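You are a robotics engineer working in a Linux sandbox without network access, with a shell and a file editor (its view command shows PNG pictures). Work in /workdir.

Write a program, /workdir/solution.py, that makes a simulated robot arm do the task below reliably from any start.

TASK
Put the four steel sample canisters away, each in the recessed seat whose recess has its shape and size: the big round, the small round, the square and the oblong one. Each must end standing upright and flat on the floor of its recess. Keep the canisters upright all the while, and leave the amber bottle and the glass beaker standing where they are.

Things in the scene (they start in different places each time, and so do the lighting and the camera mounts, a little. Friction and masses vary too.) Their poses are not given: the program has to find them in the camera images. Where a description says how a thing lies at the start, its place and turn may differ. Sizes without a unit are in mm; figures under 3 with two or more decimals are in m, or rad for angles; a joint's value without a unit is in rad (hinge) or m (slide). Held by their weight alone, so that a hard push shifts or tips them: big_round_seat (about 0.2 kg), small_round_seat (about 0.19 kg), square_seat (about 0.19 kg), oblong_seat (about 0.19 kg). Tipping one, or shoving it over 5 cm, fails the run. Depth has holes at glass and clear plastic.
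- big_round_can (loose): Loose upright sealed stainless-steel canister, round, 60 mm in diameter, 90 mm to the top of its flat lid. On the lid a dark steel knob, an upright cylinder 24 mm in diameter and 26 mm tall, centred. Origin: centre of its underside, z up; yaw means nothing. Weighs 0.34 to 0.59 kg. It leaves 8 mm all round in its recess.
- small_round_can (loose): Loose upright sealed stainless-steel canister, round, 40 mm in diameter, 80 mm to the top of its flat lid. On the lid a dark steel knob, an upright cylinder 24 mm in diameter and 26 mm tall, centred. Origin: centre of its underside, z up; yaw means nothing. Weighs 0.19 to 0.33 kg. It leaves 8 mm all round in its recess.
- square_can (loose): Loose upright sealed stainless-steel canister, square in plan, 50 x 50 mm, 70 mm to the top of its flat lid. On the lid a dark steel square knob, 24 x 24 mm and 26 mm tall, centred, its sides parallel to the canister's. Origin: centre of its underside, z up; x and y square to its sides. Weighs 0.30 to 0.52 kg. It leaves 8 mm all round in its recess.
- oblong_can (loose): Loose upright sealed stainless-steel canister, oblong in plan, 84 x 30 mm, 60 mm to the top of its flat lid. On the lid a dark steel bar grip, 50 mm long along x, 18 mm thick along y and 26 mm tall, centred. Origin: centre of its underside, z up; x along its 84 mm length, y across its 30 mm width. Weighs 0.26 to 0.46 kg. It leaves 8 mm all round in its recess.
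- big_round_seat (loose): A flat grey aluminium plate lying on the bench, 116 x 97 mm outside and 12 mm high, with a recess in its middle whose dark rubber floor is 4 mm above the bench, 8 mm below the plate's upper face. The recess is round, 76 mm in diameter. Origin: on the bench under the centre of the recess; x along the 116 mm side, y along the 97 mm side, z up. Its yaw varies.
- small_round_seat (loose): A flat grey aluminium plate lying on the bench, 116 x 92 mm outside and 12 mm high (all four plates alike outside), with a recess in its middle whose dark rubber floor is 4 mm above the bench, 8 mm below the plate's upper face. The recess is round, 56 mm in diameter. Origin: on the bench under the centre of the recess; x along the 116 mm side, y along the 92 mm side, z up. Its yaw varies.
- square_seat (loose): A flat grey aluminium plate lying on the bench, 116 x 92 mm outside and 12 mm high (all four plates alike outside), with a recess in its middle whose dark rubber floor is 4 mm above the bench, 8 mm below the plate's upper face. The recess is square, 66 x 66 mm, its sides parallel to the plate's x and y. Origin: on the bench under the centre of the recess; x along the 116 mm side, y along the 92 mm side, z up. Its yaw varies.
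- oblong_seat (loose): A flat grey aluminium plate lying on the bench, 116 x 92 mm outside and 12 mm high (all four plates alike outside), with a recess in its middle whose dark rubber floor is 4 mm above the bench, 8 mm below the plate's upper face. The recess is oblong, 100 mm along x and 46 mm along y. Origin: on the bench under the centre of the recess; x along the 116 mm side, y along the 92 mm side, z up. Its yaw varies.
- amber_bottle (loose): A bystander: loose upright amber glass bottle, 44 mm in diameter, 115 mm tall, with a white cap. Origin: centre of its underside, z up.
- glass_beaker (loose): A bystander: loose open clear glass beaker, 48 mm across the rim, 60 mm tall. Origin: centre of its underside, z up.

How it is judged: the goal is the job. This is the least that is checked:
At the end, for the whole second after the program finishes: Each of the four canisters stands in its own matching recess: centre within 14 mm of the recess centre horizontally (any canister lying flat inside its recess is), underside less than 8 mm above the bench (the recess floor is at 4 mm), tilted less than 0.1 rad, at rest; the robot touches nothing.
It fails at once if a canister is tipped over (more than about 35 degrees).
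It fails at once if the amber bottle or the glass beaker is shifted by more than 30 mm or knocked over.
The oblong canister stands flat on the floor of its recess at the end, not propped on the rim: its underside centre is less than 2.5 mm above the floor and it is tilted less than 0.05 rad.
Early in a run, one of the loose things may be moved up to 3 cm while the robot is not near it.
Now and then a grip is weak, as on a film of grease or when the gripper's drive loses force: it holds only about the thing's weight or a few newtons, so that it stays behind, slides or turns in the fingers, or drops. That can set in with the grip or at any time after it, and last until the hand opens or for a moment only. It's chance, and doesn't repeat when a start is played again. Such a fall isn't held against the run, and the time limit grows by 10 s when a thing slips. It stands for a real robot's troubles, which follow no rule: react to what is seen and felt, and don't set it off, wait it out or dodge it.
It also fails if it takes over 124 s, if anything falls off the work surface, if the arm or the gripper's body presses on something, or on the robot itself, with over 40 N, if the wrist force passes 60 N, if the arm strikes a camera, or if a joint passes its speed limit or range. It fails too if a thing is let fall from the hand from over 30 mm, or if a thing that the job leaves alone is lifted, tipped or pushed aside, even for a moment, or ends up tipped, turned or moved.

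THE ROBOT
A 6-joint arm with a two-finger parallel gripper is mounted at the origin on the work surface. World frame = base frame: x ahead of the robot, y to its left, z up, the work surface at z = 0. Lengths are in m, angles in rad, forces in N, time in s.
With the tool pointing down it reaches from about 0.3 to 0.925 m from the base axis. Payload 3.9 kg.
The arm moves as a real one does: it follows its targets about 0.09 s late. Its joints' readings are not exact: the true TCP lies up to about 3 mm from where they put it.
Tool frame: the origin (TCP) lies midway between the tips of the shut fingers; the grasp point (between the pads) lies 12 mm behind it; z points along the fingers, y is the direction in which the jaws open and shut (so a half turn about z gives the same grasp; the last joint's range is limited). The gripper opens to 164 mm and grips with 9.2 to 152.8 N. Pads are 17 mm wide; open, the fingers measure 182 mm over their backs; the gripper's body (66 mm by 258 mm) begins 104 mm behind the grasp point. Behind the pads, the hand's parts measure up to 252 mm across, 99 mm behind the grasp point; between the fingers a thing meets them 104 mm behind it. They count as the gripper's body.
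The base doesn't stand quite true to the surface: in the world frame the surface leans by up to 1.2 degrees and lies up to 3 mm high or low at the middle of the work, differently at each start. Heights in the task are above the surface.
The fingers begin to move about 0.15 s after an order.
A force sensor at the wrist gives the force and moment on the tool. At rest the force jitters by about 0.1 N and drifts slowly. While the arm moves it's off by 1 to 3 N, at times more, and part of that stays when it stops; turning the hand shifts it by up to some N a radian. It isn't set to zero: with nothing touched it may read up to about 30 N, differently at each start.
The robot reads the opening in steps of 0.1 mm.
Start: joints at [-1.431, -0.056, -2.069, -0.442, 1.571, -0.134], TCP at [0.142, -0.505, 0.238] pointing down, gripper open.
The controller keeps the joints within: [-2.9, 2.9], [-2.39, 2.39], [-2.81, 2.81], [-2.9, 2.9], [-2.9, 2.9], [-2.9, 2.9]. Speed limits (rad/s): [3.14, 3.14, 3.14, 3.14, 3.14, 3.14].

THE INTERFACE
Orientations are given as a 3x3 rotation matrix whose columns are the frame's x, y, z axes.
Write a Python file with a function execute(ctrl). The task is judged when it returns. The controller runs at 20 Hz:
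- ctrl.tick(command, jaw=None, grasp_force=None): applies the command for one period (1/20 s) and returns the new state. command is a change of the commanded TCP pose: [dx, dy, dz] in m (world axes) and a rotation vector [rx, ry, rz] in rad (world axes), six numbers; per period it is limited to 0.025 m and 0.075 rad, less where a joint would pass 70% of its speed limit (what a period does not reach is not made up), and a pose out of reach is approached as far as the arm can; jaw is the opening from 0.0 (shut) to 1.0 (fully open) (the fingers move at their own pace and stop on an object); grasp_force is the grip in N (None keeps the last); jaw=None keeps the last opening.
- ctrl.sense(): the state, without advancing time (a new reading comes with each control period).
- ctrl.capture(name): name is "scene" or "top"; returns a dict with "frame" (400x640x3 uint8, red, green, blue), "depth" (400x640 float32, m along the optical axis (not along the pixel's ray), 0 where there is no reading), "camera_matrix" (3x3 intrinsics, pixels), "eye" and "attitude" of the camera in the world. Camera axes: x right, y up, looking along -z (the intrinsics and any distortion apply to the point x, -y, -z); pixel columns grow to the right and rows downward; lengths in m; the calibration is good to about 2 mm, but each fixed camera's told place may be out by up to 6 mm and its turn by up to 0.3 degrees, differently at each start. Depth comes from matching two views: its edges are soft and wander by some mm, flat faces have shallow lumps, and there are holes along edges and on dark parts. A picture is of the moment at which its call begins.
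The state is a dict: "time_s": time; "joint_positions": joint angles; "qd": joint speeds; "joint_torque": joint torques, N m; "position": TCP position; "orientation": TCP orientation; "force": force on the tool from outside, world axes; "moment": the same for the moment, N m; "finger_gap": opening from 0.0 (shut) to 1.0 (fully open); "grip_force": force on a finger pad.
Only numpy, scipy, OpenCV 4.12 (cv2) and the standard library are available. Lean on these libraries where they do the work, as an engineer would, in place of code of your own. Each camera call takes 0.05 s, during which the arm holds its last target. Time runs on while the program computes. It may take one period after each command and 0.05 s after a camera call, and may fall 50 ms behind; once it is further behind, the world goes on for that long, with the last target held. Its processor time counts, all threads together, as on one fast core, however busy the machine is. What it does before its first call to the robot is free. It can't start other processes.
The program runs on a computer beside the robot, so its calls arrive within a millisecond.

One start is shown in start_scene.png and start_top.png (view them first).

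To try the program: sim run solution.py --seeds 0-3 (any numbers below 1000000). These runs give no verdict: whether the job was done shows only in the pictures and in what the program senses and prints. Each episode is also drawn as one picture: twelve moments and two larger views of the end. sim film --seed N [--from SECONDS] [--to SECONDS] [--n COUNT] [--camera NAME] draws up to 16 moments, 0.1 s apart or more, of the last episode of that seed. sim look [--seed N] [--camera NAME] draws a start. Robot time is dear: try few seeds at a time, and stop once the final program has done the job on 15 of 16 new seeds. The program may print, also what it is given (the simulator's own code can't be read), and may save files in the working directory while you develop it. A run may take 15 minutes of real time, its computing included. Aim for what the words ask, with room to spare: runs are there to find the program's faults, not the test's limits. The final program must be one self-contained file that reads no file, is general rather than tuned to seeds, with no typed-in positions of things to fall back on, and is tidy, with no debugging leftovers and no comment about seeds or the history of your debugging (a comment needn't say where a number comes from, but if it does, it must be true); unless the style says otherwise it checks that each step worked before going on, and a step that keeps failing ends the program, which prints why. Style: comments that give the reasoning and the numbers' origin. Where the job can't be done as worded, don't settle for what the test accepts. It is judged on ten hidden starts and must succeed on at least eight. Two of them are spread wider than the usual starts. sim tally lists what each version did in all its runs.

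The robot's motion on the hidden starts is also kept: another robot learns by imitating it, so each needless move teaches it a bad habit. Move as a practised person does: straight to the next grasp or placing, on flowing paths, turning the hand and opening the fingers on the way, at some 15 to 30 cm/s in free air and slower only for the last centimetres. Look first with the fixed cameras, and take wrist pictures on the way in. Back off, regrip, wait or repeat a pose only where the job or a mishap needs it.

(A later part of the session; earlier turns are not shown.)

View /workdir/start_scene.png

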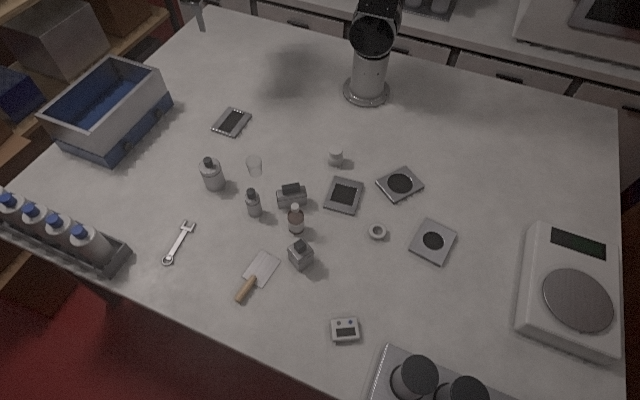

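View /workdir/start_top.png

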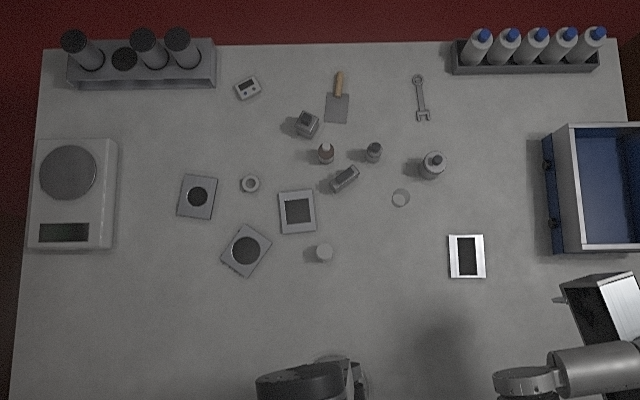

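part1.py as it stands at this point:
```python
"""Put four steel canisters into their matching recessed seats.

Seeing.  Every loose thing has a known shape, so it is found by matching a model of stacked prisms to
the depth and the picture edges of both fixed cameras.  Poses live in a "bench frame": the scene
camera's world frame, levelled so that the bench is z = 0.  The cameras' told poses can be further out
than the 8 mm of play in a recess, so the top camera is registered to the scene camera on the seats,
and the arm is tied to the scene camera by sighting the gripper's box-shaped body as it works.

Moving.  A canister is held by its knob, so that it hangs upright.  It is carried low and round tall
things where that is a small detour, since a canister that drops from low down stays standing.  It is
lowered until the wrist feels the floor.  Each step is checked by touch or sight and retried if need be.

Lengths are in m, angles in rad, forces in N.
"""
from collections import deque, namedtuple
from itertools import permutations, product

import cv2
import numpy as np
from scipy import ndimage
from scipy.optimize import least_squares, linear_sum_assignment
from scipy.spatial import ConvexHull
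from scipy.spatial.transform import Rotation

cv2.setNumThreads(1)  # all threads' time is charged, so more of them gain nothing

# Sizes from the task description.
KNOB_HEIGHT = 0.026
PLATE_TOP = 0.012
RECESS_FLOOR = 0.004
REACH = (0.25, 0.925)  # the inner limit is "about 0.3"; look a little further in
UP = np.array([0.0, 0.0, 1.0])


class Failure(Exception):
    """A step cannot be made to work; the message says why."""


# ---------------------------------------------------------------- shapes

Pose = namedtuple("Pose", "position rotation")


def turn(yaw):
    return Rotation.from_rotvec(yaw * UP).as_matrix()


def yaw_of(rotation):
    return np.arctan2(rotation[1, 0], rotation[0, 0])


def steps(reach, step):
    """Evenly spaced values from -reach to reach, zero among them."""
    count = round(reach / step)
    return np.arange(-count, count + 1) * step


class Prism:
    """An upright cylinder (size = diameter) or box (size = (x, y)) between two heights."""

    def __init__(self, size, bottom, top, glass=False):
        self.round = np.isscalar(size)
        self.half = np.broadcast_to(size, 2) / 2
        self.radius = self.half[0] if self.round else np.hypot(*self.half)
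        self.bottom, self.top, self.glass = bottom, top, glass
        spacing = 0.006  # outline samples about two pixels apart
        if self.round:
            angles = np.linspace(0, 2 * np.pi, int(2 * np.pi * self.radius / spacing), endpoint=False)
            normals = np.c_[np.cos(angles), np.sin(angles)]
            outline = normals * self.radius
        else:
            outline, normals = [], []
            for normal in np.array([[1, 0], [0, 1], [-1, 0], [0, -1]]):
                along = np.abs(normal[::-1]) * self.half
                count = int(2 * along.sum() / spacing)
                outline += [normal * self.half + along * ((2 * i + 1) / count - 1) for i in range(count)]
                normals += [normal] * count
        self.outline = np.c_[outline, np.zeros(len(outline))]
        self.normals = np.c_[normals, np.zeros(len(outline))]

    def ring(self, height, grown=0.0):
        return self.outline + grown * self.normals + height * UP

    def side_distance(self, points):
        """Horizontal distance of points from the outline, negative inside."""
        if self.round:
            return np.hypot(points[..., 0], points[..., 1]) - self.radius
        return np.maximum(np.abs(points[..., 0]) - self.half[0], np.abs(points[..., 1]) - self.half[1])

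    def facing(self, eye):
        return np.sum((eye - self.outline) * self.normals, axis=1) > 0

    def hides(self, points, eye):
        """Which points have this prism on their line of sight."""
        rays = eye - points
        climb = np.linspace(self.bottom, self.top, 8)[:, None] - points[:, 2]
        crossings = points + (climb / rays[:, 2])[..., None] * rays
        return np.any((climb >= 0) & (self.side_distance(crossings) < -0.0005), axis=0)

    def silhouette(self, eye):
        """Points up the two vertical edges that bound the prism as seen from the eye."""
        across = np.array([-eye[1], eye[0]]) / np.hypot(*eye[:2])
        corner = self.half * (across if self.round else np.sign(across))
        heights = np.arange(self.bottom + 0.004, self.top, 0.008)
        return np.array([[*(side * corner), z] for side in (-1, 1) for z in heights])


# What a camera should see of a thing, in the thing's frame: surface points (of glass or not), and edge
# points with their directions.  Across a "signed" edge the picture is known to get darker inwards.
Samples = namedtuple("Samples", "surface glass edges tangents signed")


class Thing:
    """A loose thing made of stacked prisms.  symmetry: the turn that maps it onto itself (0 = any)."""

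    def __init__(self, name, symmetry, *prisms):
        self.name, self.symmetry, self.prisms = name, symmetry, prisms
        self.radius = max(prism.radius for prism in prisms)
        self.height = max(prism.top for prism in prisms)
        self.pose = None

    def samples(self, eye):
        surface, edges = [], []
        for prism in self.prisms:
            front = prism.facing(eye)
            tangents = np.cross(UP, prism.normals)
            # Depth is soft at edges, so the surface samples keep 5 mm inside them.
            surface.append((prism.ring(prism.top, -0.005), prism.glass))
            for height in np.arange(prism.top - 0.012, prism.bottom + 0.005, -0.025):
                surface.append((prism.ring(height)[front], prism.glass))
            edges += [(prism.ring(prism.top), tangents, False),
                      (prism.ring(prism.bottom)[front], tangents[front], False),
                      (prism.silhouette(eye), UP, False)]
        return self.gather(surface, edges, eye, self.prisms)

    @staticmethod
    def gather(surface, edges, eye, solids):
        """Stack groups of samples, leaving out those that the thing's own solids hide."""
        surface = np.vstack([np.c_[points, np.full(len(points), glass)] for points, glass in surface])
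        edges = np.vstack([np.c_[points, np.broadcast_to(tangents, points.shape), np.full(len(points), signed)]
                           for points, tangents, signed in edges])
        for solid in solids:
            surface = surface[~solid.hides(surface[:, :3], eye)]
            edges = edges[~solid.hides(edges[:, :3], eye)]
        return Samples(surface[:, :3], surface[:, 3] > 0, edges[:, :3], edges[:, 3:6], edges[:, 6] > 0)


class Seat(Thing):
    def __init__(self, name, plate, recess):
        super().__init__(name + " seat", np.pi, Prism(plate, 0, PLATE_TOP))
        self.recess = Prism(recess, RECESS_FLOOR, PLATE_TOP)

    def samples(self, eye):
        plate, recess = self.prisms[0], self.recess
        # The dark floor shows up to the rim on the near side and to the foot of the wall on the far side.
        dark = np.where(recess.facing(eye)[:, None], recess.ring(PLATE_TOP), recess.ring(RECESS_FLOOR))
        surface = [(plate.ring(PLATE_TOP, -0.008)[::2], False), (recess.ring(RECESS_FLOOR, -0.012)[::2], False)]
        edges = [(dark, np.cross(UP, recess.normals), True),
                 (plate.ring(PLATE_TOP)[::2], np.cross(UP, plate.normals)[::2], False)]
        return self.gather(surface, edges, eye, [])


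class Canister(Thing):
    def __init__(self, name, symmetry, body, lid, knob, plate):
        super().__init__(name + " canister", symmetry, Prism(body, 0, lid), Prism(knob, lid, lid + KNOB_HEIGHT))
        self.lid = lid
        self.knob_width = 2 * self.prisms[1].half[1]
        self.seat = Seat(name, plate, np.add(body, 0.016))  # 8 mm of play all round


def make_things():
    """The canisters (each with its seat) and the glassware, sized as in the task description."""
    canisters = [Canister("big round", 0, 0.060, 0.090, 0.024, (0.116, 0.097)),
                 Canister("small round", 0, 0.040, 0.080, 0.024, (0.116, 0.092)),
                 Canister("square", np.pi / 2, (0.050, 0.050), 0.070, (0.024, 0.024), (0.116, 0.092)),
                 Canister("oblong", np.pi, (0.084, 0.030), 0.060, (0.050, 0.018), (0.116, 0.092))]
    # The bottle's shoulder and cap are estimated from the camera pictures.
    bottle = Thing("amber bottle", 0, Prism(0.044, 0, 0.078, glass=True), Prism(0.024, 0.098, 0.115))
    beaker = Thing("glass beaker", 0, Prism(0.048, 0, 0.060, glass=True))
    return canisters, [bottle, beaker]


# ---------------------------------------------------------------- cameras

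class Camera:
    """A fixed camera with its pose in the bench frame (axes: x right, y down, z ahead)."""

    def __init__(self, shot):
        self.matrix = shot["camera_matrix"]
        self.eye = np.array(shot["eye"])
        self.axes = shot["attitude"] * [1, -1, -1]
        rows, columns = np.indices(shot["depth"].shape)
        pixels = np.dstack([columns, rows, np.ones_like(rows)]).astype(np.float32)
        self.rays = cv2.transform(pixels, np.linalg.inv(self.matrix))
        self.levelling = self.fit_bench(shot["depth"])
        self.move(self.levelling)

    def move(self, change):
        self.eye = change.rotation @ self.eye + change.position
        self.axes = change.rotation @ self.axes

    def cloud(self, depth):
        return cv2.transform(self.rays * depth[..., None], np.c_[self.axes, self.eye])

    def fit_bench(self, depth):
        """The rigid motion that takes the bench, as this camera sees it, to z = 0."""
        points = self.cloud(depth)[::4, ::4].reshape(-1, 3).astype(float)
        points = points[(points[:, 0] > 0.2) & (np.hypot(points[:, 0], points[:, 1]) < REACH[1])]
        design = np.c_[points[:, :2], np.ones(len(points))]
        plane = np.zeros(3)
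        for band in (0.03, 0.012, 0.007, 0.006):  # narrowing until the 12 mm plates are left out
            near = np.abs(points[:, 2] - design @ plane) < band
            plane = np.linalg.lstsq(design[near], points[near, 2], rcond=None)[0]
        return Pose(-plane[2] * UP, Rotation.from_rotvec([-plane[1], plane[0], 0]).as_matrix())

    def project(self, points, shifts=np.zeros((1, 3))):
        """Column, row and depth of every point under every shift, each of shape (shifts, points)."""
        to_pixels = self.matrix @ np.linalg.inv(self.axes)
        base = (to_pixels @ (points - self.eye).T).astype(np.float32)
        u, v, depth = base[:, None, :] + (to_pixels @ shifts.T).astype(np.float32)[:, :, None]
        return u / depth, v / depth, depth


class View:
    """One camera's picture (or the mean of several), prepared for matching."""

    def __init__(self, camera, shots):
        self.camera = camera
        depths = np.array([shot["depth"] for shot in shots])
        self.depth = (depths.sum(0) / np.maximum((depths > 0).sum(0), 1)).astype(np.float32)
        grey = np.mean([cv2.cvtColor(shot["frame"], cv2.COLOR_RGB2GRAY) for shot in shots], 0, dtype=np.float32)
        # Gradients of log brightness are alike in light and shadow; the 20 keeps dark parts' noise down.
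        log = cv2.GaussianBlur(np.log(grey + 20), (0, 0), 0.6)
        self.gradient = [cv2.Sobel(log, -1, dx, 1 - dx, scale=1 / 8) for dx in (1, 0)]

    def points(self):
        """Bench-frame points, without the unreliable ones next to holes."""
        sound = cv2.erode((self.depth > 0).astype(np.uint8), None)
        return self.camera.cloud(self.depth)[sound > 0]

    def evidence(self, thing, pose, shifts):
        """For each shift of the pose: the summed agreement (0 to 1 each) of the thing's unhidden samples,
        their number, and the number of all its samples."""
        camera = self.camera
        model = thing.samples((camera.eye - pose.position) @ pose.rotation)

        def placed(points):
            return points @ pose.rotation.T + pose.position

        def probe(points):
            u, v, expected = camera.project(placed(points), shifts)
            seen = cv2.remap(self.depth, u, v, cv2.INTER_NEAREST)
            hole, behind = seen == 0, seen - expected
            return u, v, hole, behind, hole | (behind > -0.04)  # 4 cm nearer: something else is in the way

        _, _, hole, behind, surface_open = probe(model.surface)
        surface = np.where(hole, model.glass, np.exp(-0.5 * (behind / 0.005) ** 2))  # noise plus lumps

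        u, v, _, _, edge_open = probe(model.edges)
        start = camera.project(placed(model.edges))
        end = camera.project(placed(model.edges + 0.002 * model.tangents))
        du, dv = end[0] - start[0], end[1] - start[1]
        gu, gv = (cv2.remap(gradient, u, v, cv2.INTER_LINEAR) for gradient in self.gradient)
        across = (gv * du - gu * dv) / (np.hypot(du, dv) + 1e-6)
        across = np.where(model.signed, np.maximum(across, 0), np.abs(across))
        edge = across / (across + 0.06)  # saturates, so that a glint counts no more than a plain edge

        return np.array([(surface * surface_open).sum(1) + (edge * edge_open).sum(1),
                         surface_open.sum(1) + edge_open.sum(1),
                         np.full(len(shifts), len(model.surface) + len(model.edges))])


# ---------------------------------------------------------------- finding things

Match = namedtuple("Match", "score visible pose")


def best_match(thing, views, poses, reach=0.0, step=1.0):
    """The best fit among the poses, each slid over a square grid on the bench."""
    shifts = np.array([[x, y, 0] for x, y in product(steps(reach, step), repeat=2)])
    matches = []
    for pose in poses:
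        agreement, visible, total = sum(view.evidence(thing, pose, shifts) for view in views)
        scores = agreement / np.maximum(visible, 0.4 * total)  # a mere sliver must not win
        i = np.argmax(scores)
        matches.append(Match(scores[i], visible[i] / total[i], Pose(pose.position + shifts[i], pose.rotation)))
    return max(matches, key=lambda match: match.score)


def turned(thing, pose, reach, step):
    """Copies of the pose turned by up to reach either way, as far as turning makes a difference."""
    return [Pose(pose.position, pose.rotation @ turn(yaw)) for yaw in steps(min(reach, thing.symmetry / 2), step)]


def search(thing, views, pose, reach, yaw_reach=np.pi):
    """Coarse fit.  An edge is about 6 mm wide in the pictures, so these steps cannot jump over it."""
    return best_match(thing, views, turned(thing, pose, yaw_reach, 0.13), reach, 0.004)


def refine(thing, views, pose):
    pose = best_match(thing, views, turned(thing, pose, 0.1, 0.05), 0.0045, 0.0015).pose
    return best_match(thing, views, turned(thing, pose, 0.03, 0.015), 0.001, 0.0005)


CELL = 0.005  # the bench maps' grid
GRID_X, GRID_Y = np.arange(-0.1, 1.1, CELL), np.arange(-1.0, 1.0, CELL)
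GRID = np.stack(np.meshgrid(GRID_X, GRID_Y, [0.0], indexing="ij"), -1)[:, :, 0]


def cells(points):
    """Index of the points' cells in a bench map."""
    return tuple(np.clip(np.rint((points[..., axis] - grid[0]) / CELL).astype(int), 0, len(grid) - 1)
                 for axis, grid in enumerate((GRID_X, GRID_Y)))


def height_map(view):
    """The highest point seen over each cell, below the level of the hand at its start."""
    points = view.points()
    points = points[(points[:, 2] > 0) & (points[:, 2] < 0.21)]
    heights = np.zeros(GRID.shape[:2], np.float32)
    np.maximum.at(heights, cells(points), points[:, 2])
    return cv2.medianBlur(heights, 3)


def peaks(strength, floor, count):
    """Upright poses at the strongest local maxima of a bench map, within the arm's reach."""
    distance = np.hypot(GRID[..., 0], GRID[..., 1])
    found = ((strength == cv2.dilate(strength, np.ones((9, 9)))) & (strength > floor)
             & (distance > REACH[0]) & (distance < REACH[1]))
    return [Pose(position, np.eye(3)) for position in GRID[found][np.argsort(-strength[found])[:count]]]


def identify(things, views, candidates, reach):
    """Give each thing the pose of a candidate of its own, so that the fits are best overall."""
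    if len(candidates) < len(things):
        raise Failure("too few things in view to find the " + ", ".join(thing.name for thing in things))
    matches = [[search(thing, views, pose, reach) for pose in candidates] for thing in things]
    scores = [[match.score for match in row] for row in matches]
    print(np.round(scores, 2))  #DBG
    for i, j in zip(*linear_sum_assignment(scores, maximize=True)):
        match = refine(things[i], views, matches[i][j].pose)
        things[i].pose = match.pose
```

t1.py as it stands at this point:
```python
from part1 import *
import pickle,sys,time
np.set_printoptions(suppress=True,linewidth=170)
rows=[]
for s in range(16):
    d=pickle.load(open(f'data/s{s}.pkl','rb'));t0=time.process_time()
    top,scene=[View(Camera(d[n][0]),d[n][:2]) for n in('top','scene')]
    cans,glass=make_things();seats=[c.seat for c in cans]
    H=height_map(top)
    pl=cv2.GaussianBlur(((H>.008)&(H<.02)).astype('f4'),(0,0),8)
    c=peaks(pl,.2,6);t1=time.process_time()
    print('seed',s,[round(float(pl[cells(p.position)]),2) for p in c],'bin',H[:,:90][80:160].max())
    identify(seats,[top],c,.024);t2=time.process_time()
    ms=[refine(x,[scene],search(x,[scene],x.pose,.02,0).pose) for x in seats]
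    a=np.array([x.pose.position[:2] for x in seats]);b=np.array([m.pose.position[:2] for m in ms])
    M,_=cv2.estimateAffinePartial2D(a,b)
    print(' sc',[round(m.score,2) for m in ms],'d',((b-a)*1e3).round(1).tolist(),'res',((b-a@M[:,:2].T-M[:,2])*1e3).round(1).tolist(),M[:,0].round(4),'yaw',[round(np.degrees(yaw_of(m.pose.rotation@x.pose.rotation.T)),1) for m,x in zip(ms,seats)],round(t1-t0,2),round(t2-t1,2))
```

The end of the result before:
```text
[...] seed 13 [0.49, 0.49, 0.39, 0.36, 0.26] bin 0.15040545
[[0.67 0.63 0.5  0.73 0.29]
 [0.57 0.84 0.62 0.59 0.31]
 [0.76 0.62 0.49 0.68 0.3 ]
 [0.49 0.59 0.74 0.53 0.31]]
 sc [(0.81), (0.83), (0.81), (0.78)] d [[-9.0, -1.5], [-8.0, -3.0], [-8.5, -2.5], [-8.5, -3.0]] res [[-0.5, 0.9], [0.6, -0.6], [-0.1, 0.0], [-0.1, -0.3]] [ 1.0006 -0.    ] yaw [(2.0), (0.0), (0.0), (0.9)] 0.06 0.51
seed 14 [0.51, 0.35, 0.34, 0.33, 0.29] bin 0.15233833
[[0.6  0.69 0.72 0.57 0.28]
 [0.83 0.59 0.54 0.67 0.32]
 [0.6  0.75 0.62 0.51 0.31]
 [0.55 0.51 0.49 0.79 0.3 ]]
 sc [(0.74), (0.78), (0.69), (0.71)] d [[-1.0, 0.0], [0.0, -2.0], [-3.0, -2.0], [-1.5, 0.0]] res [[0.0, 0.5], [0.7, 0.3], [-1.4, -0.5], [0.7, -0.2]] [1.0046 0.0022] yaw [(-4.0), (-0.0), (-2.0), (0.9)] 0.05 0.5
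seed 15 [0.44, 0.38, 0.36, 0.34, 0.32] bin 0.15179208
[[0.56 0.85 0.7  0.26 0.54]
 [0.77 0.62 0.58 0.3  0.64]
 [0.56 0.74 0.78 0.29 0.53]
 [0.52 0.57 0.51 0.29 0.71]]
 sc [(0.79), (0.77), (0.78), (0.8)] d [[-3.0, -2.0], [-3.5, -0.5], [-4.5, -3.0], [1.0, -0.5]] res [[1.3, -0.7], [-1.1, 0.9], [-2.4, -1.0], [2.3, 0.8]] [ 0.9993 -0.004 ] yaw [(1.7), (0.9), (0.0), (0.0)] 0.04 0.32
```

```bash
cd /workdir; cat > viz.py <<'E'
import numpy as np,cv2
def tile(thing,view,shot,pose=None,S=190,Z=3.4):
    pose=pose or thing.pose;cam=view.camera
    m=thing.samples((cam.eye-pose.position)@pose.rotation)
    u,v,_=cam.project(m.edges@pose.rotation.T+pose.position);u=u[0];v=v[0]
    M=np.array([[Z,0,S/2-Z*u.mean()],[0,Z,S/2-Z*v.mean()]])
    im=cv2.warpAffine(cv2.convertScaleAbs(shot['frame'][...,::-1],alpha=1.6),M,(S,S),flags=cv2.INTER_CUBIC)
    for a,b in zip(u,v): cv2.circle(im,(int((Z*a+M[0,2])*16),int((Z*b+M[1,2])*16)),12,(0,0,255),-1,cv2.LINE_AA,4)
    return im
E
cat >> t1.py <<'E'
    from viz import tile
    if s in(3,4,7,9,10,14): rows.append(np.hstack([t for x,m in zip(seats,ms) for t in(tile(x,top,d['top'][0],None,240,4.3),tile(x,scene,d['scene'][0],m.pose,240,4.3))]))
cv2.imwrite('pics/a.png',np.vstack(rows))
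E
OPENBLAS_NUM_THREADS=1 python3 t1.py >/dev/null
```

View /workdir/pics/a.png

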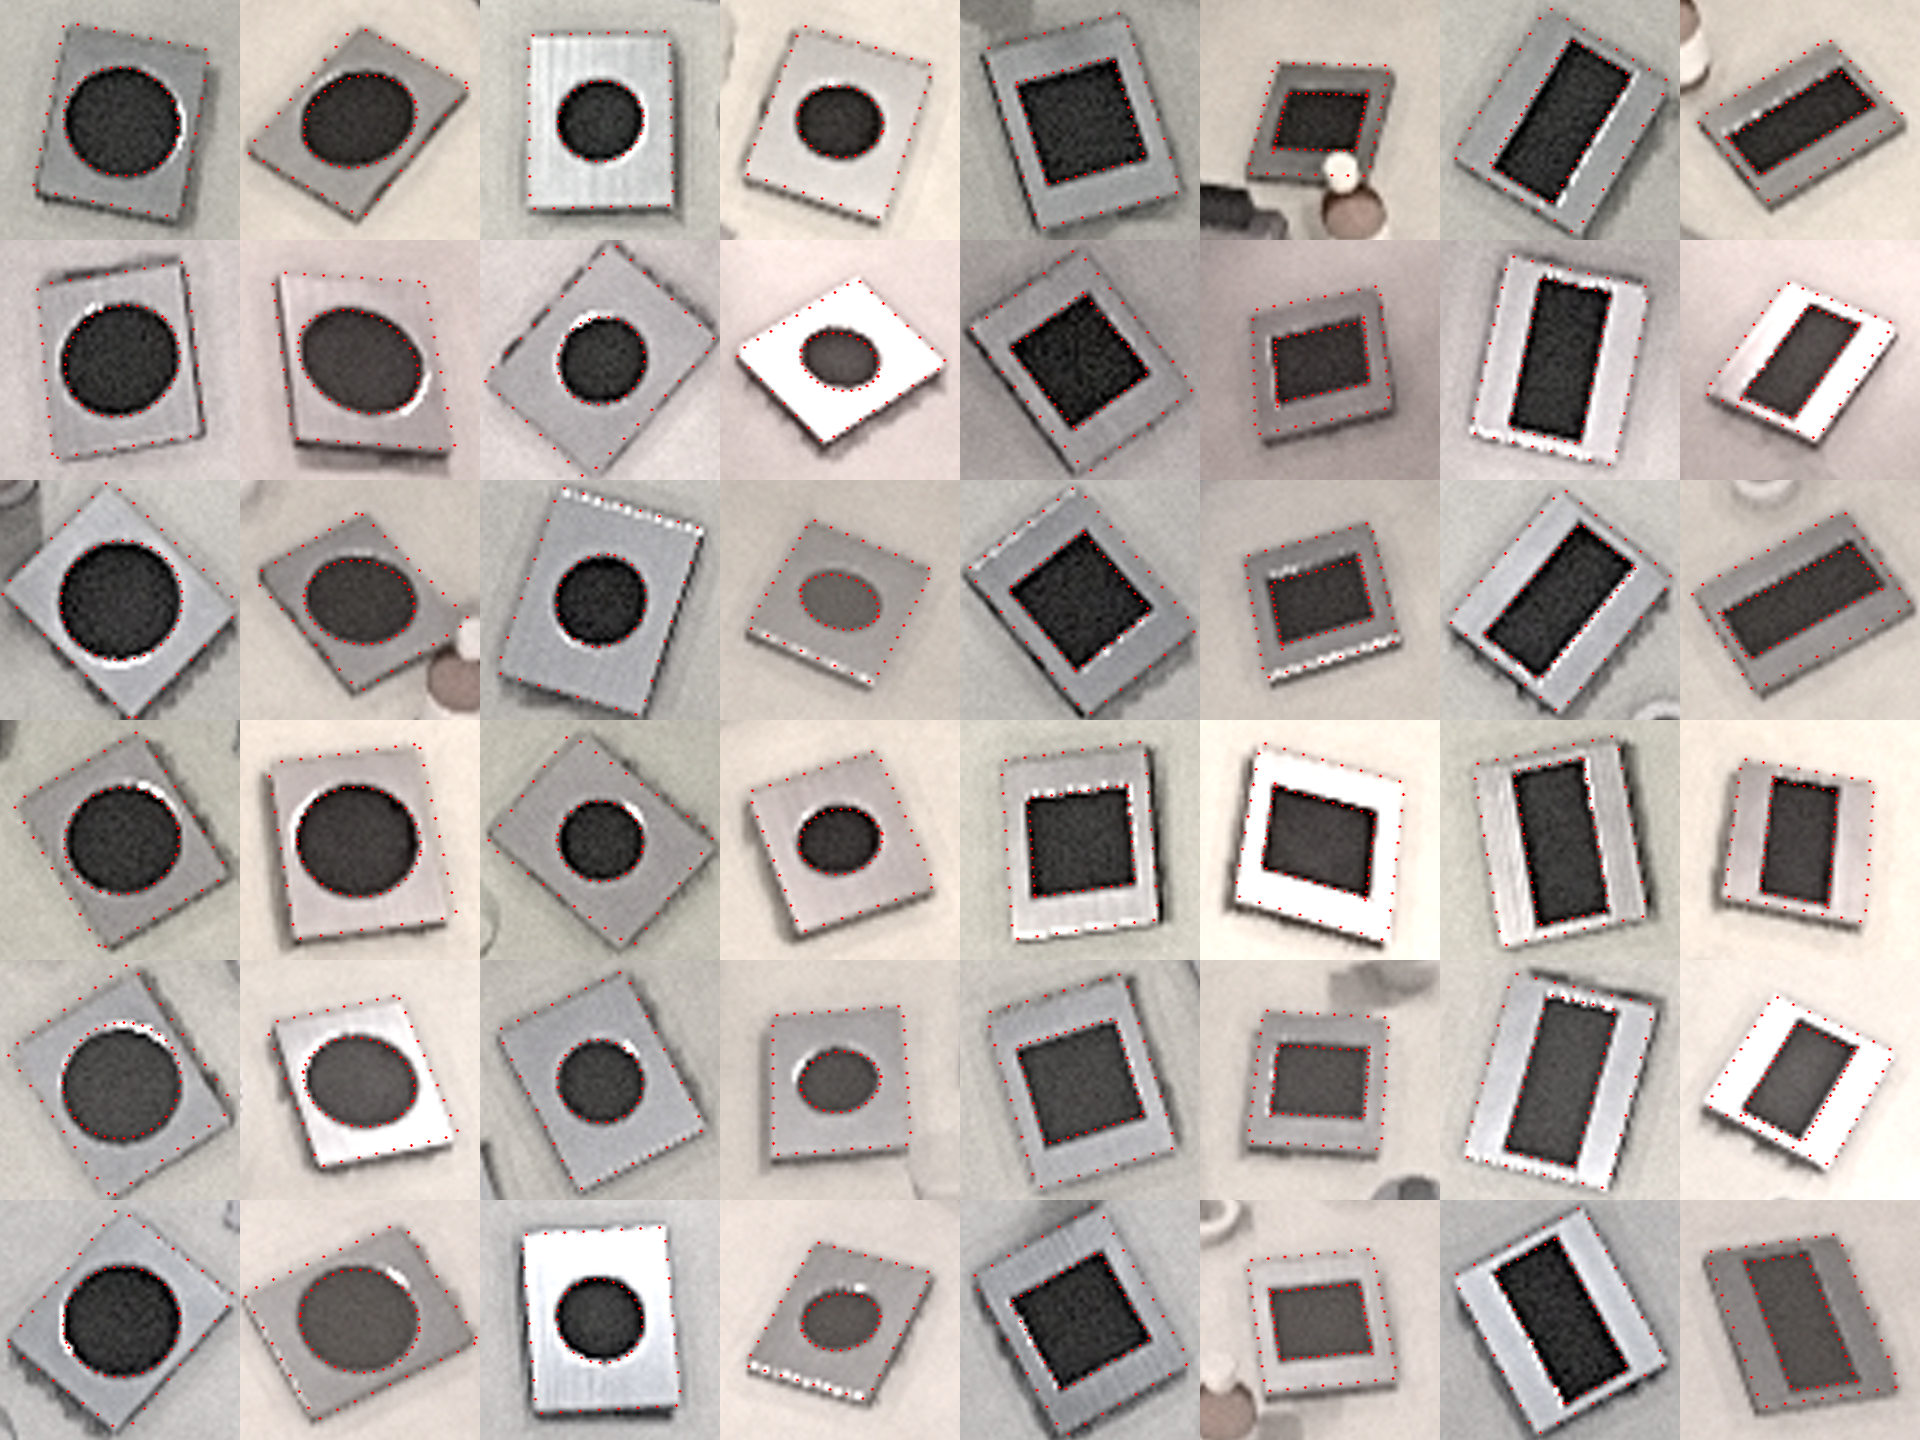

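```bash
cd /workdir; python3 - <<'E'
s=open('part1.py').read()
a=s.index('class Seat(Thing)');b=s.index('def make_things')
s=s[:a]+'''class Seat(Thing):
    """Only the recess is modelled: shadows and glints blur the plate's outer edges."""

    def __init__(self, name, symmetry, recess):
        super().__init__(name + " seat", symmetry, Prism(recess, RECESS_FLOOR, PLATE_TOP))

    def samples(self, eye):
        recess = self.prisms[0]
        # The dark floor shows up to the rim on the near side and to the foot of the wall on the far side.
        dark = np.where(recess.facing(eye)[:, None], recess.ring(PLATE_TOP), recess.ring(RECESS_FLOOR))
        surface = [(recess.ring(PLATE_TOP, 0.006)[::4], False), (recess.ring(RECESS_FLOOR, -0.012)[::4], False)]
        return self.gather(surface, [(dark, np.cross(UP, recess.normals), True)], eye, [])


class Canister(Thing):
    def __init__(self, name, symmetry, body, lid, knob):
        super().__init__(name + " canister", symmetry, Prism(body, 0, lid), Prism(knob, lid, lid + KNOB_HEIGHT))
        self.lid = lid
        self.knob_width = 2 * self.prisms[1].half[1]
        self.seat = Seat(name, symmetry, np.add(body, 2 * PLAY))


'''+s[b:]
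s=s.replace(', (0.116, 0.097))',')').replace(', (0.116, 0.092))',')').replace('REACH = (','PLAY = 0.008  # all round a canister in its recess\nREACH = (')
s=s.replace('''        edge = across / (across + 0.06)  # saturates, so that a glint counts no more than a plain edge
''','''        # Saturating, so that a glint counts little more than a plain edge; rubber on metal is a strong one.
        edge = across / (across + np.where(model.signed, 0.15, 0.06).astype(np.float32))
''')
s=s.replace('log = cv2.Gauss','self.log = cv2.Gauss').replace('Sobel(log','Sobel(self.log')
s=s.replace('''        self.normals = np.c_[normals, np.zeros(len(outline))]
''','''        self.normals = np.c_[normals, np.zeros(len(outline))]
        self.tangents = np.cross(UP, self.normals)
''').replace('np.cross(UP, recess.normals)','recess.tangents').replace('            tangents = np.cross(UP, prism.normals)\n','').replace('(prism.top), tangents,','(prism.top), prism.tangents,').replace('[front], tangents[front]','[front], prism.tangents[front]')
s+='''

def from_above(view, image, height):
    """An image resampled as a bench map, true for what lies at the given height."""
    u, v, _ = view.camera.project(GRID.reshape(-1, 3) + height * UP)
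    return cv2.remap(image, u.reshape(GRID.shape[:2]), v.reshape(GRID.shape[:2]), cv2.INTER_LINEAR)


def blur(bench_map, sigma):
    return cv2.GaussianBlur(bench_map.astype(np.float32), (0, 0), sigma / CELL)


def find_seats(seats, top, scene):
    """Find the seats, and register the top camera to the scene camera on them."""
    heights, shade = height_map(top), from_above(top, top.log, RECESS_FLOOR)
    on_plate = (blur((heights > 0.007) & (heights < 0.02), 0.04) > 0.12) & (heights < 0.02)
    dark_spots = blur(shade, 0.05) - blur(shade, 0.02)
    identify(seats, [top], peaks(dark_spots * on_plate, 0.02, 8), reach=0.028)

    in_top = np.array([seat.pose.position for seat in seats])
    matches = [refine(seat, [scene], search(seat, [scene], seat.pose, 0.024, 0).pose) for seat in seats]
    in_scene = np.array([match.pose.position for match in matches])
    trust = np.array([[match.visible * (match.score > GOOD_FIT)] for match in matches])

    def misfit(change):  # in mm; the last term keeps the turn near the 0.3 degrees it may be out by
        moved = in_top @ turn(change[2]).T + [*change[:2], 0]
        return np.append(1000 * trust * (moved - in_scene), change[2] / 0.005)

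    x, y, yaw = least_squares(misfit, np.zeros(3), loss="soft_l1", x_scale=0.005).x
    print('reg', misfit([x, y, yaw]).round(1), [round(float(m.score), 2) for m in matches], [round(float(np.degrees(yaw_of(m.pose.rotation @ x.pose.rotation.T))), 1) for m, x in zip(matches, seats)])  #DBG
    change = Pose(np.array([x, y, 0]), turn(yaw))
    top.camera.move(change)
    for seat in seats:
        seat.pose = refine(seat, [top, scene], compose(change, seat.pose)).pose


def find_standing(canisters, glassware, top, scene, heights):
    """Find the canisters and the bottle by their tops, and the beaker as a hole in both depth images."""
    bottle, beaker = glassware
    smooth = blur(heights, 0.006)
    slender = blur(heights > 0.04, 0.04) < 0.55  # rules out bulky equipment
    low = cv2.dilate(heights, np.ones((7, 7))) < 0.135  # the tallest is 116 mm
    tops = [pose for pose in peaks(smooth, 0.055, 100) if (slender & low)[cells(pose.position)]][:9]
    identify([*canisters, bottle], [top, scene], tops, reach=0.02)
    holes = [from_above(view, (view.depth == 0).astype(np.float32), beaker.height / 2) for view in (top, scene)]
    spots = [pose for pose in peaks(blur(holes[0], 0.015) * blur(holes[1], 0.015), 0.03, 5)
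             if np.linalg.norm(pose.position - bottle.pose.position) > bottle.radius + 0.015]
    identify([beaker], [top, scene], spots, reach=0.02)
'''
s=s.replace('''def steps(''','''def compose(outer, inner):
    return Pose(outer.rotation @ inner.position + outer.position, outer.rotation @ inner.rotation)


def inverse(pose):
    return Pose(-pose.position @ pose.rotation, pose.rotation.T)


def steps(''')
s=s.replace('''"score visible pose")
''','''"score visible pose")
GOOD_FIT = 0.45
''')
s=s.replace('''        things[i].pose = match.pose
''','''        things[i].pose = match.pose
        print(things[i].name, round(match.score, 2), end='; ')  #DBG
''').replace("print(np.round(scores, 2))","print(str(np.rint(np.array(scores) * 100).astype(int)).replace('\\n', ''))")
open('part1.py','w').write(s)
E
cat > t1.py <<'E'
from part1 import *
from viz import tile
import pickle,sys,time
np.set_printoptions(suppress=True,linewidth=170)
rows=[];E=[]
for s in range(16):
    d=pickle.load(open(f'data/s{s}.pkl','rb'));t0=time.process_time()
    top,scene=[View(Camera(d[n][0]),d[n][:2]) for n in('top','scene')]
    cans,glass=make_things();seats=[c.seat for c in cans]
    print('\nseed',s);find_seats(seats,top,scene);t1=time.process_time()
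    H=height_map(top);find_standing(cans,glass,top,scene,H);t2=time.process_time()
    print(round(t1-t0,2),round(t2-t1,2))
    e=[]
    for c in cans+glass:
        a,b=[refine(c,[v],search(c,[v],c.pose,.036,.3).pose) for v in(top,scene)]
        e.append(np.r_[(a.pose.position-c.pose.position)[:2]*1e3,(b.pose.position-c.pose.position)[:2]*1e3,np.degrees(yaw_of(a.pose.rotation@b.pose.rotation.T)),a.score,b.score])
    E.append(e)
    if s in(0,5,6,8,10,11,12,14): rows.append(np.hstack([tile(x,v,d[n][0],None,160,3.2) for x in cans+glass for v,n in((top,'top'),(scene,'scene'))]))
E=np.array(E);print(E.mean(0).round(2),E.std(0).round(2),abs(E).max(0).round(2),E.min(0)[:,-2:].round(2),sep='\n')
cv2.imwrite('pics/a.png',np.vstack(rows))
E
OPENBLAS_NUM_THREADS=1 python3 t1.py | sed 's/ canister//g;s/ seat//g;s/ round//g'
```

View /workdir/pics/a.png

```text

seed 0
[[79 60 46 43 30 29 25] [48 48 60 78 29 29 35] [56 80 46 42 35 32 27] [42 52 73 48 29 31 28]]
big 0.8; small 0.82; square 0.82; oblong 0.79; reg [ 0.4  0.4  0.  -1.1 -2.   0.   1.2  0.6  0.  -0.4  0.1  0.  -0.2] [0.77, 0.8, 0.72, 0.66] [0.0, 0.0, 0.9, -0.0]
[[51 33 27 28 24 21 20 22 19] [39 45 57 39 36 27 24 24 26] [43 50 33 42 31 22 31 24 24] [32 33 34 55 31 30 28 30 21] [40 44 50 41 53 41 31 38 28]]
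big 0.56; small 0.6; square 0.52; oblong 0.6; amber bottle 0.56; [[46 46 30 28]]
glass beaker 0.47; 0.38 1.17

seed 1
[[78 63 42 42 28 30 26] [49 51 52 82 35 31 35] [56 79 47 42 33 36 28] [42 51 69 44 30 34 28]]
big 0.81; small 0.82; square 0.82; oblong 0.78; reg [ 0.1 -0.7  0.   0.1  0.3  0.  -1.3 -0.3  0.   0.8  0.6  0.  -0.1] [0.85, 0.76, 0.71, 0.79] [0.0, 0.0, -0.9, 0.9]
[[53 28 34 28 22 25 26 19] [45 58 47 35 25 29 45 24] [43 37 52 37 28 33 34 25] [32 32 35 56 27 37 31 24] [46 51 47 38 45 32 63 28]]
big 0.53; small 0.62; square 0.58; oblong 0.58; amber bottle 0.64; [[46 47 28 35]]
glass beaker 0.49; 0.38 1.05

seed 2
[[82 64 44 43 34 36 30 28] [50 47 60 76 33 33 38 40] [59 81 49 42 41 38 30 30] [45 49 77 47 38 32 32 30]]
big 0.83; small 0.82; square 0.83; oblong 0.83; reg [-0.8  1.5  0.   0.5  0.7  0.   0.4 -1.3  0.  -0.2 -0.8  0.  -0.4] [0.78, 0.84, 0.79, 0.78] [0.0, 0.0, -0.0, -1.1]
[[56 29 34 27 23 22 24 21] [44 55 47 35 30 42 28 24] [43 37 51 38 25 31 26 26] [35 35 34 55 31 29 34 23] [45 51 48 37 43 56 40 28]]
big 0.57; small 0.59; square 0.54; oblong 0.59; amber bottle 0.56; [[51 50 29 25]]
glass beaker 0.51; 0.4 1.04

seed 3
[[76 60 45 42 30 28 35 32] [49 51 81 56 33 42 33 31] [55 75 44 47 34 28 38 32] [43 48 48 79 32 32 34 33]]
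big 0.79; small 0.81; square 0.8; oblong 0.8; reg [-1.2 -0.1  0.  -0.4 -1.   0.   0.6  0.3  0.   0.8  0.6  0.  -0.2] [0.79, 0.83, 0.71, 0.74] [0.0, 0.0, 0.9, 0.0]
[[56 39 27 30 24 26 20 29] [43 47 60 38 30 28 29 42] [46 56 37 39 28 32 26 34] [33 39 33 56 34 38 26 35] [44 47 53 40 46 43 33 56]]
big 0.56; small 0.62; square 0.57; oblong 0.59; amber bottle 0.59; [[47 48 31 36]]
glass beaker 0.5; 0.39 1.04

seed 4
[[81 65 43 44 27 34 26] [50 51 62 82 30 33 33] [57 79 48 42 29 40 27] [43 48 81 46 27 35 25]]
big 0.82; small 0.84; square 0.79; oblong 0.83; reg [ 0.6  1.7  0.  -2.3  2.4  0.  -0.2 -2.5  0.   0.7 -1.7  0.   1.1] [0.78, 0.81, 0.72, 0.73] [0.0, 0.0, -0.0, 2.9]
[[53 33 26 25 23 22 22 20] [44 44 54 37 23 30 39 30] [42 51 34 34 33 25 29 28] [32 35 28 57 25 30 28 24] [43 43 50 36 28 44 56 32]]
big 0.58; small 0.57; square 0.56; oblong 0.59; amber bottle 0.58; [[46 54 39 25]]
glass beaker 0.54; 0.37 1.07

seed 5
[[80 58 47 44 30 28 24 30] [48 47 81 57 34 29 32 33] [56 77 45 44 36 30 24 33] [45 48 48 77 29 29 26 35]]
big 0.81; small 0.84; square 0.81; oblong 0.8; reg [ 0.6 -1.6  0.   0.  -4.7  0.  -1.1  2.7  0.   0.2  2.   0.   1.1] [0.77, 0.83, 0.75, 0.76] [0.0, 0.0, 2.9, 2.9]
[[48 27 24 38 29 24 22 23 34] [44 58 23 45 38 29 39 27 34] [39 38 32 54 37 34 28 25 36] [34 30 27 35 57 30 27 30 39] [47 50 24 46 36 30 52 41 38]]
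big 0.54; small 0.61; square 0.58; oblong 0.58; amber bottle 0.54; [[53 43 33 27]]
glass beaker 0.53; 0.4 1.18

seed 6
[[55 73 43 38 26 31 25 27] [46 45 75 53 36 32 26 33] [72 54 40 42 29 37 28 27] [45 40 43 69 30 32 29 27]]
big 0.74; small 0.79; square 0.76; oblong 0.71; reg [-1.   0.5  0.   0.8  0.3  0.   0.3 -0.9  0.  -0.2 -0.1  0.  -0.2] [0.77, 0.79, 0.82, 0.77] [0.0, 0.0, 0.9, -2.0]
[[51 28 32 27 22 23 26 25 19] [43 56 42 37 27 30 41 25 24] [40 34 50 37 31 27 32 29 24] [30 33 32 55 31 30 29 36 22] [43 49 40 37 29 46 58 42 25]]
big 0.55; small 0.61; square 0.54; oblong 0.6; amber bottle 0.59; [[46 56 25 41]]
glass beaker 0.56; 0.39 1.19

seed 7
[[58 78 44 41 28 26 29 31] [47 47 80 56 37 28 27 38] [75 58 41 44 31 27 27 34] [47 44 46 76 36 31 32 35]]
big 0.82; small 0.82; square 0.8; oblong 0.81; reg [ 0.7 -1.3  0.  -0.3 -0.9  0.  -0.9  2.8  0.   0.4  0.6  0.  -0.6] [0.73, 0.59, 0.72, 0.68] [0.0, 0.0, -0.0, -0.9]
[[53 36 26 24 30 26 23 23 17] [40 47 52 40 35 33 28 27 19] [42 53 38 30 43 32 26 27 29] [31 33 30 32 63 35 31 34 22] [41 45 46 57 39 36 46 44 29]]
big 0.56; small 0.55; square 0.58; oblong 0.66; amber bottle 0.59; [[49 50 26]]
glass beaker 0.52; 0.4 1.06

seed 8
[[79 62 43 42 28 27 26 24] [50 50 58 77 34 34 28 28] [59 78 47 42 31 27 26 28] [43 48 78 45 32 31 29 29]]
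big 0.85; small 0.81; square 0.79; oblong 0.81; reg [ 0.2 -0.3  0.   0.7 -0.1  0.  -0.3  0.3  0.  -0.5  0.1  0.   0.7] [0.78, 0.78, 0.79, 0.81] [0.0, 0.0, -0.9, 0.0]
[[48 20 30 36 25 24 18] [41 24 56 43 38 37 25] [42 33 35 48 28 39 23] [31 26 28 38 27 53 20] [40 24 53 44 53 39 27]]
big 0.52; small 0.6; square 0.51; oblong 0.56; amber bottle 0.56; [[46 48 47 29]]
glass beaker 0.49; 0.22 0.53

seed 9
[[65 78 41 42 32 28 26] [52 48 78 56 30 28 36] [78 57 40 50 34 32 28] [46 43 46 76 28 28 29]]
big 0.8; small 0.83; square 0.82; oblong 0.83; reg [-1.1  0.3  0.  -0.6  4.9  0.   0.5 -1.6  0.   1.3 -0.5  0.   1. ] [0.82, 0.78, 0.84, 0.77] [0.0, 0.0, -0.9, -0.9]
[[52 31 39 25 24 29 21 20] [44 58 51 44 27 37 26 24] [43 39 56 30 34 37 24 25] [34 32 35 29 30 55 27 21] [43 52 48 55 37 37 40 27]]
big 0.55; small 0.59; square 0.57; oblong 0.57; amber bottle 0.59; [[48 45 32 30]]
glass beaker 0.49; 0.24 0.72

seed 10
[[58 71 41 44 33 28 30 24] [46 43 80 56 28 32 33 38] [74 50 40 45 34 34 32 24] [46 39 43 71 29 33 30 30]]
big 0.72; small 0.8; square 0.77; oblong 0.77; reg [ 0.6 -0.6  0.  -1.1  0.6  0.   0.1  1.3  0.   0.2 -1.5  0.   0.5] [0.77, 0.74, 0.68, 0.76] [0.0, 0.0, 0.9, 0.0]
[[50 25 26 33 28 25 23 19] [38 26 53 46 33 41 26 26] [41 33 32 51 35 34 22 25] [29 29 28 34 51 36 29 22] [39 27 45 45 34 57 40 27]]
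big 0.52; small 0.56; square 0.54; oblong 0.54; amber bottle 0.59; [[47 48 38 31]]
glass beaker 0.49; 0.24 0.63

seed 11
[[79 61 44 43 27 29 21 29] [47 50 56 81 33 29 25 28] [58 76 47 41 28 31 22 30] [41 48 79 46 28 32 27 28]]
big 0.8; small 0.84; square 0.8; oblong 0.82; reg [-0.4 -2.   0.   2.   1.   0.   0.3 -1.1  0.  -1.6  2.4  0.   0.1] [0.83, 0.88, 0.81, 0.83] [0.0, 0.0, -2.0, -0.9]
[[54 35 27 29 23 27 23 21 19] [48 44 57 38 30 43 25 23 28] [44 48 38 40 25 32 36 25 27] [34 36 31 60 30 33 28 32 25] [49 45 55 36 43 58 30 39 30]]
big 0.55; small 0.6; square 0.52; oblong 0.63; amber bottle 0.6; [[44 53 33 31]]
glass beaker 0.53; 0.25 0.68

seed 12
[[83 64 43 45 29 30 32 32] [49 48 62 84 30 29 35 26] [60 77 47 43 33 32 37 31] [43 48 75 46 30 30 35 30]]
big 0.84; small 0.84; square 0.81; oblong 0.84; reg [-0.1  0.8  0.   0.5 -2.3  0.  -1.8  1.2  0.   0.7 -0.5  0.   0.9] [0.68, 0.84, 0.83, 0.81] [0.0, 0.0, 1.1, 0.9]
[[50 26 33 26 27 23 24 18] [45 55 48 31 34 39 28 28] [47 33 59 33 33 30 27 24] [31 32 32 53 34 27 33 21] [44 50 47 33 36 56 44 29]]
big 0.51; small 0.58; square 0.61; oblong 0.55; amber bottle 0.57; [[48 53 32 46]]
glass beaker 0.53; 0.26 0.65

seed 13
[[78 58 38 46 29 27 33 30] [47 47 52 78 33 29 34 34] [56 72 41 45 35 31 39 30] [44 46 71 47 31 29 31 32]]
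big 0.81; small 0.8; square 0.76; oblong 0.75; reg [ 1.   0.2  0.  -0.1 -0.7  0.  -0.2 -0.5  0.  -0.5  1.5  0.   0.4] [0.79, 0.79, 0.82, 0.78] [0.0, 0.0, 1.1, -0.9]
[[54 25 35 26 25 22 17] [43 53 48 36 40 25 23] [40 35 51 41 29 27 24] [32 31 33 51 34 32 19] [44 51 46 38 56 39 24]]
big 0.55; small 0.57; square 0.53; oblong 0.56; amber bottle 0.6; [[46 49 42 25]]
glass beaker 0.49; 0.24 0.65

seed 14
[[78 60 45 45 32 24 22 29] [49 50 60 84 31 27 27 37] [57 76 46 45 34 27 24 29] [42 51 77 48 30 31 27 30]]
big 0.8; small 0.85; square 0.79; oblong 0.83; reg [ 0.1  1.   0.  -0.7  0.3  0.   0.3 -0.4  0.   0.2 -0.8  0.   0.4] [0.71, 0.69, 0.7, 0.6] [0.0, 0.0, -0.0, -0.0]
[[49 28 33 29 25 27 17] [39 57 47 35 38 26 24] [38 38 51 38 27 30 23] [29 35 34 57 31 35 20] [40 52 46 37 55 43 29]]
big 0.56; small 0.6; square 0.56; oblong 0.58; amber bottle 0.57; [[47 51 32 24]]
glass beaker 0.52; 0.4 0.69

seed 15
[[81 63 40 44 27 26 25 25] [50 48 47 72 32 32 26 36] [57 75 47 42 31 28 25 27] [45 47 67 43 29 30 27 29]]
big 0.81; small 0.77; square 0.76; oblong 0.72; reg [-0.3 -0.4  0.   0.4  0.7  0.   1.5 -0.   0.  -3.2 -0.2  0.  -0.3] [0.78, 0.8, 0.81, 0.79] [0.0, 0.0, -2.0, -1.7]
[[53 26 35 27 22 23 18] [42 56 46 39 25 38 24] [42 36 48 39 27 27 25] [33 33 34 58 34 27 22] [43 50 45 41 40 56 28]]
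big 0.55; small 0.61; square 0.52; oblong 0.62; amber bottle 0.57; [[48 51 28 23]]
glass beaker 0.51; 0.22 0.53
[[ -0.81  -0.19   0.87   0.     0.     0.53   0.61]
 [ -0.53  -0.13   0.84   0.03   0.     0.59   0.64]
 [ -2.25  -0.03   1.41   0.53  -3.65   0.55   0.63]
 [ -1.06  -0.5    1.09  -0.13   0.11   0.59   0.64]
 [  0.41  -2.69   1.94   1.06   0.     0.61   0.61]
 [  3.19  -3.69 -15.06   0.41   0.     0.61   0.52]]
[[0.88 1.29 0.89 1.31 0.   0.04 0.03]
 [0.86 0.63 1.06 1.96 0.   0.04 0.03]
 [1.58 1.58 1.19 1.04 3.57 0.05 0.03]
 [1.07 0.92 1.09 1.33 3.05 0.04 0.03]
 [4.06 3.95 1.88 1.43 0.   0.04 0.03]
 [3.12 5.33 7.09 2.08 0.   0.02 0.03]]
[[ 2.5   3.    2.5   2.5   0.    0.61  0.66]
 [ 3.    1.    2.5   5.    0.    0.65  0.67]
 [ 5.5   3.    3.5   3.5  10.31  0.66  0.71]
 [ 3.5   2.5   3.    3.5   7.45  0.67  0.71]
 [10.   14.5   5.5   3.5   0.    0.7   0.66]
 [12.   13.5  24.5   3.5   0.    0.64  0.55]]
[[0.44 0.57]
 [0.5  0.57]
 [0.46 0.58]
 [0.54 0.58]
 [0.56 0.55]
 [0.56 0.46]]
```

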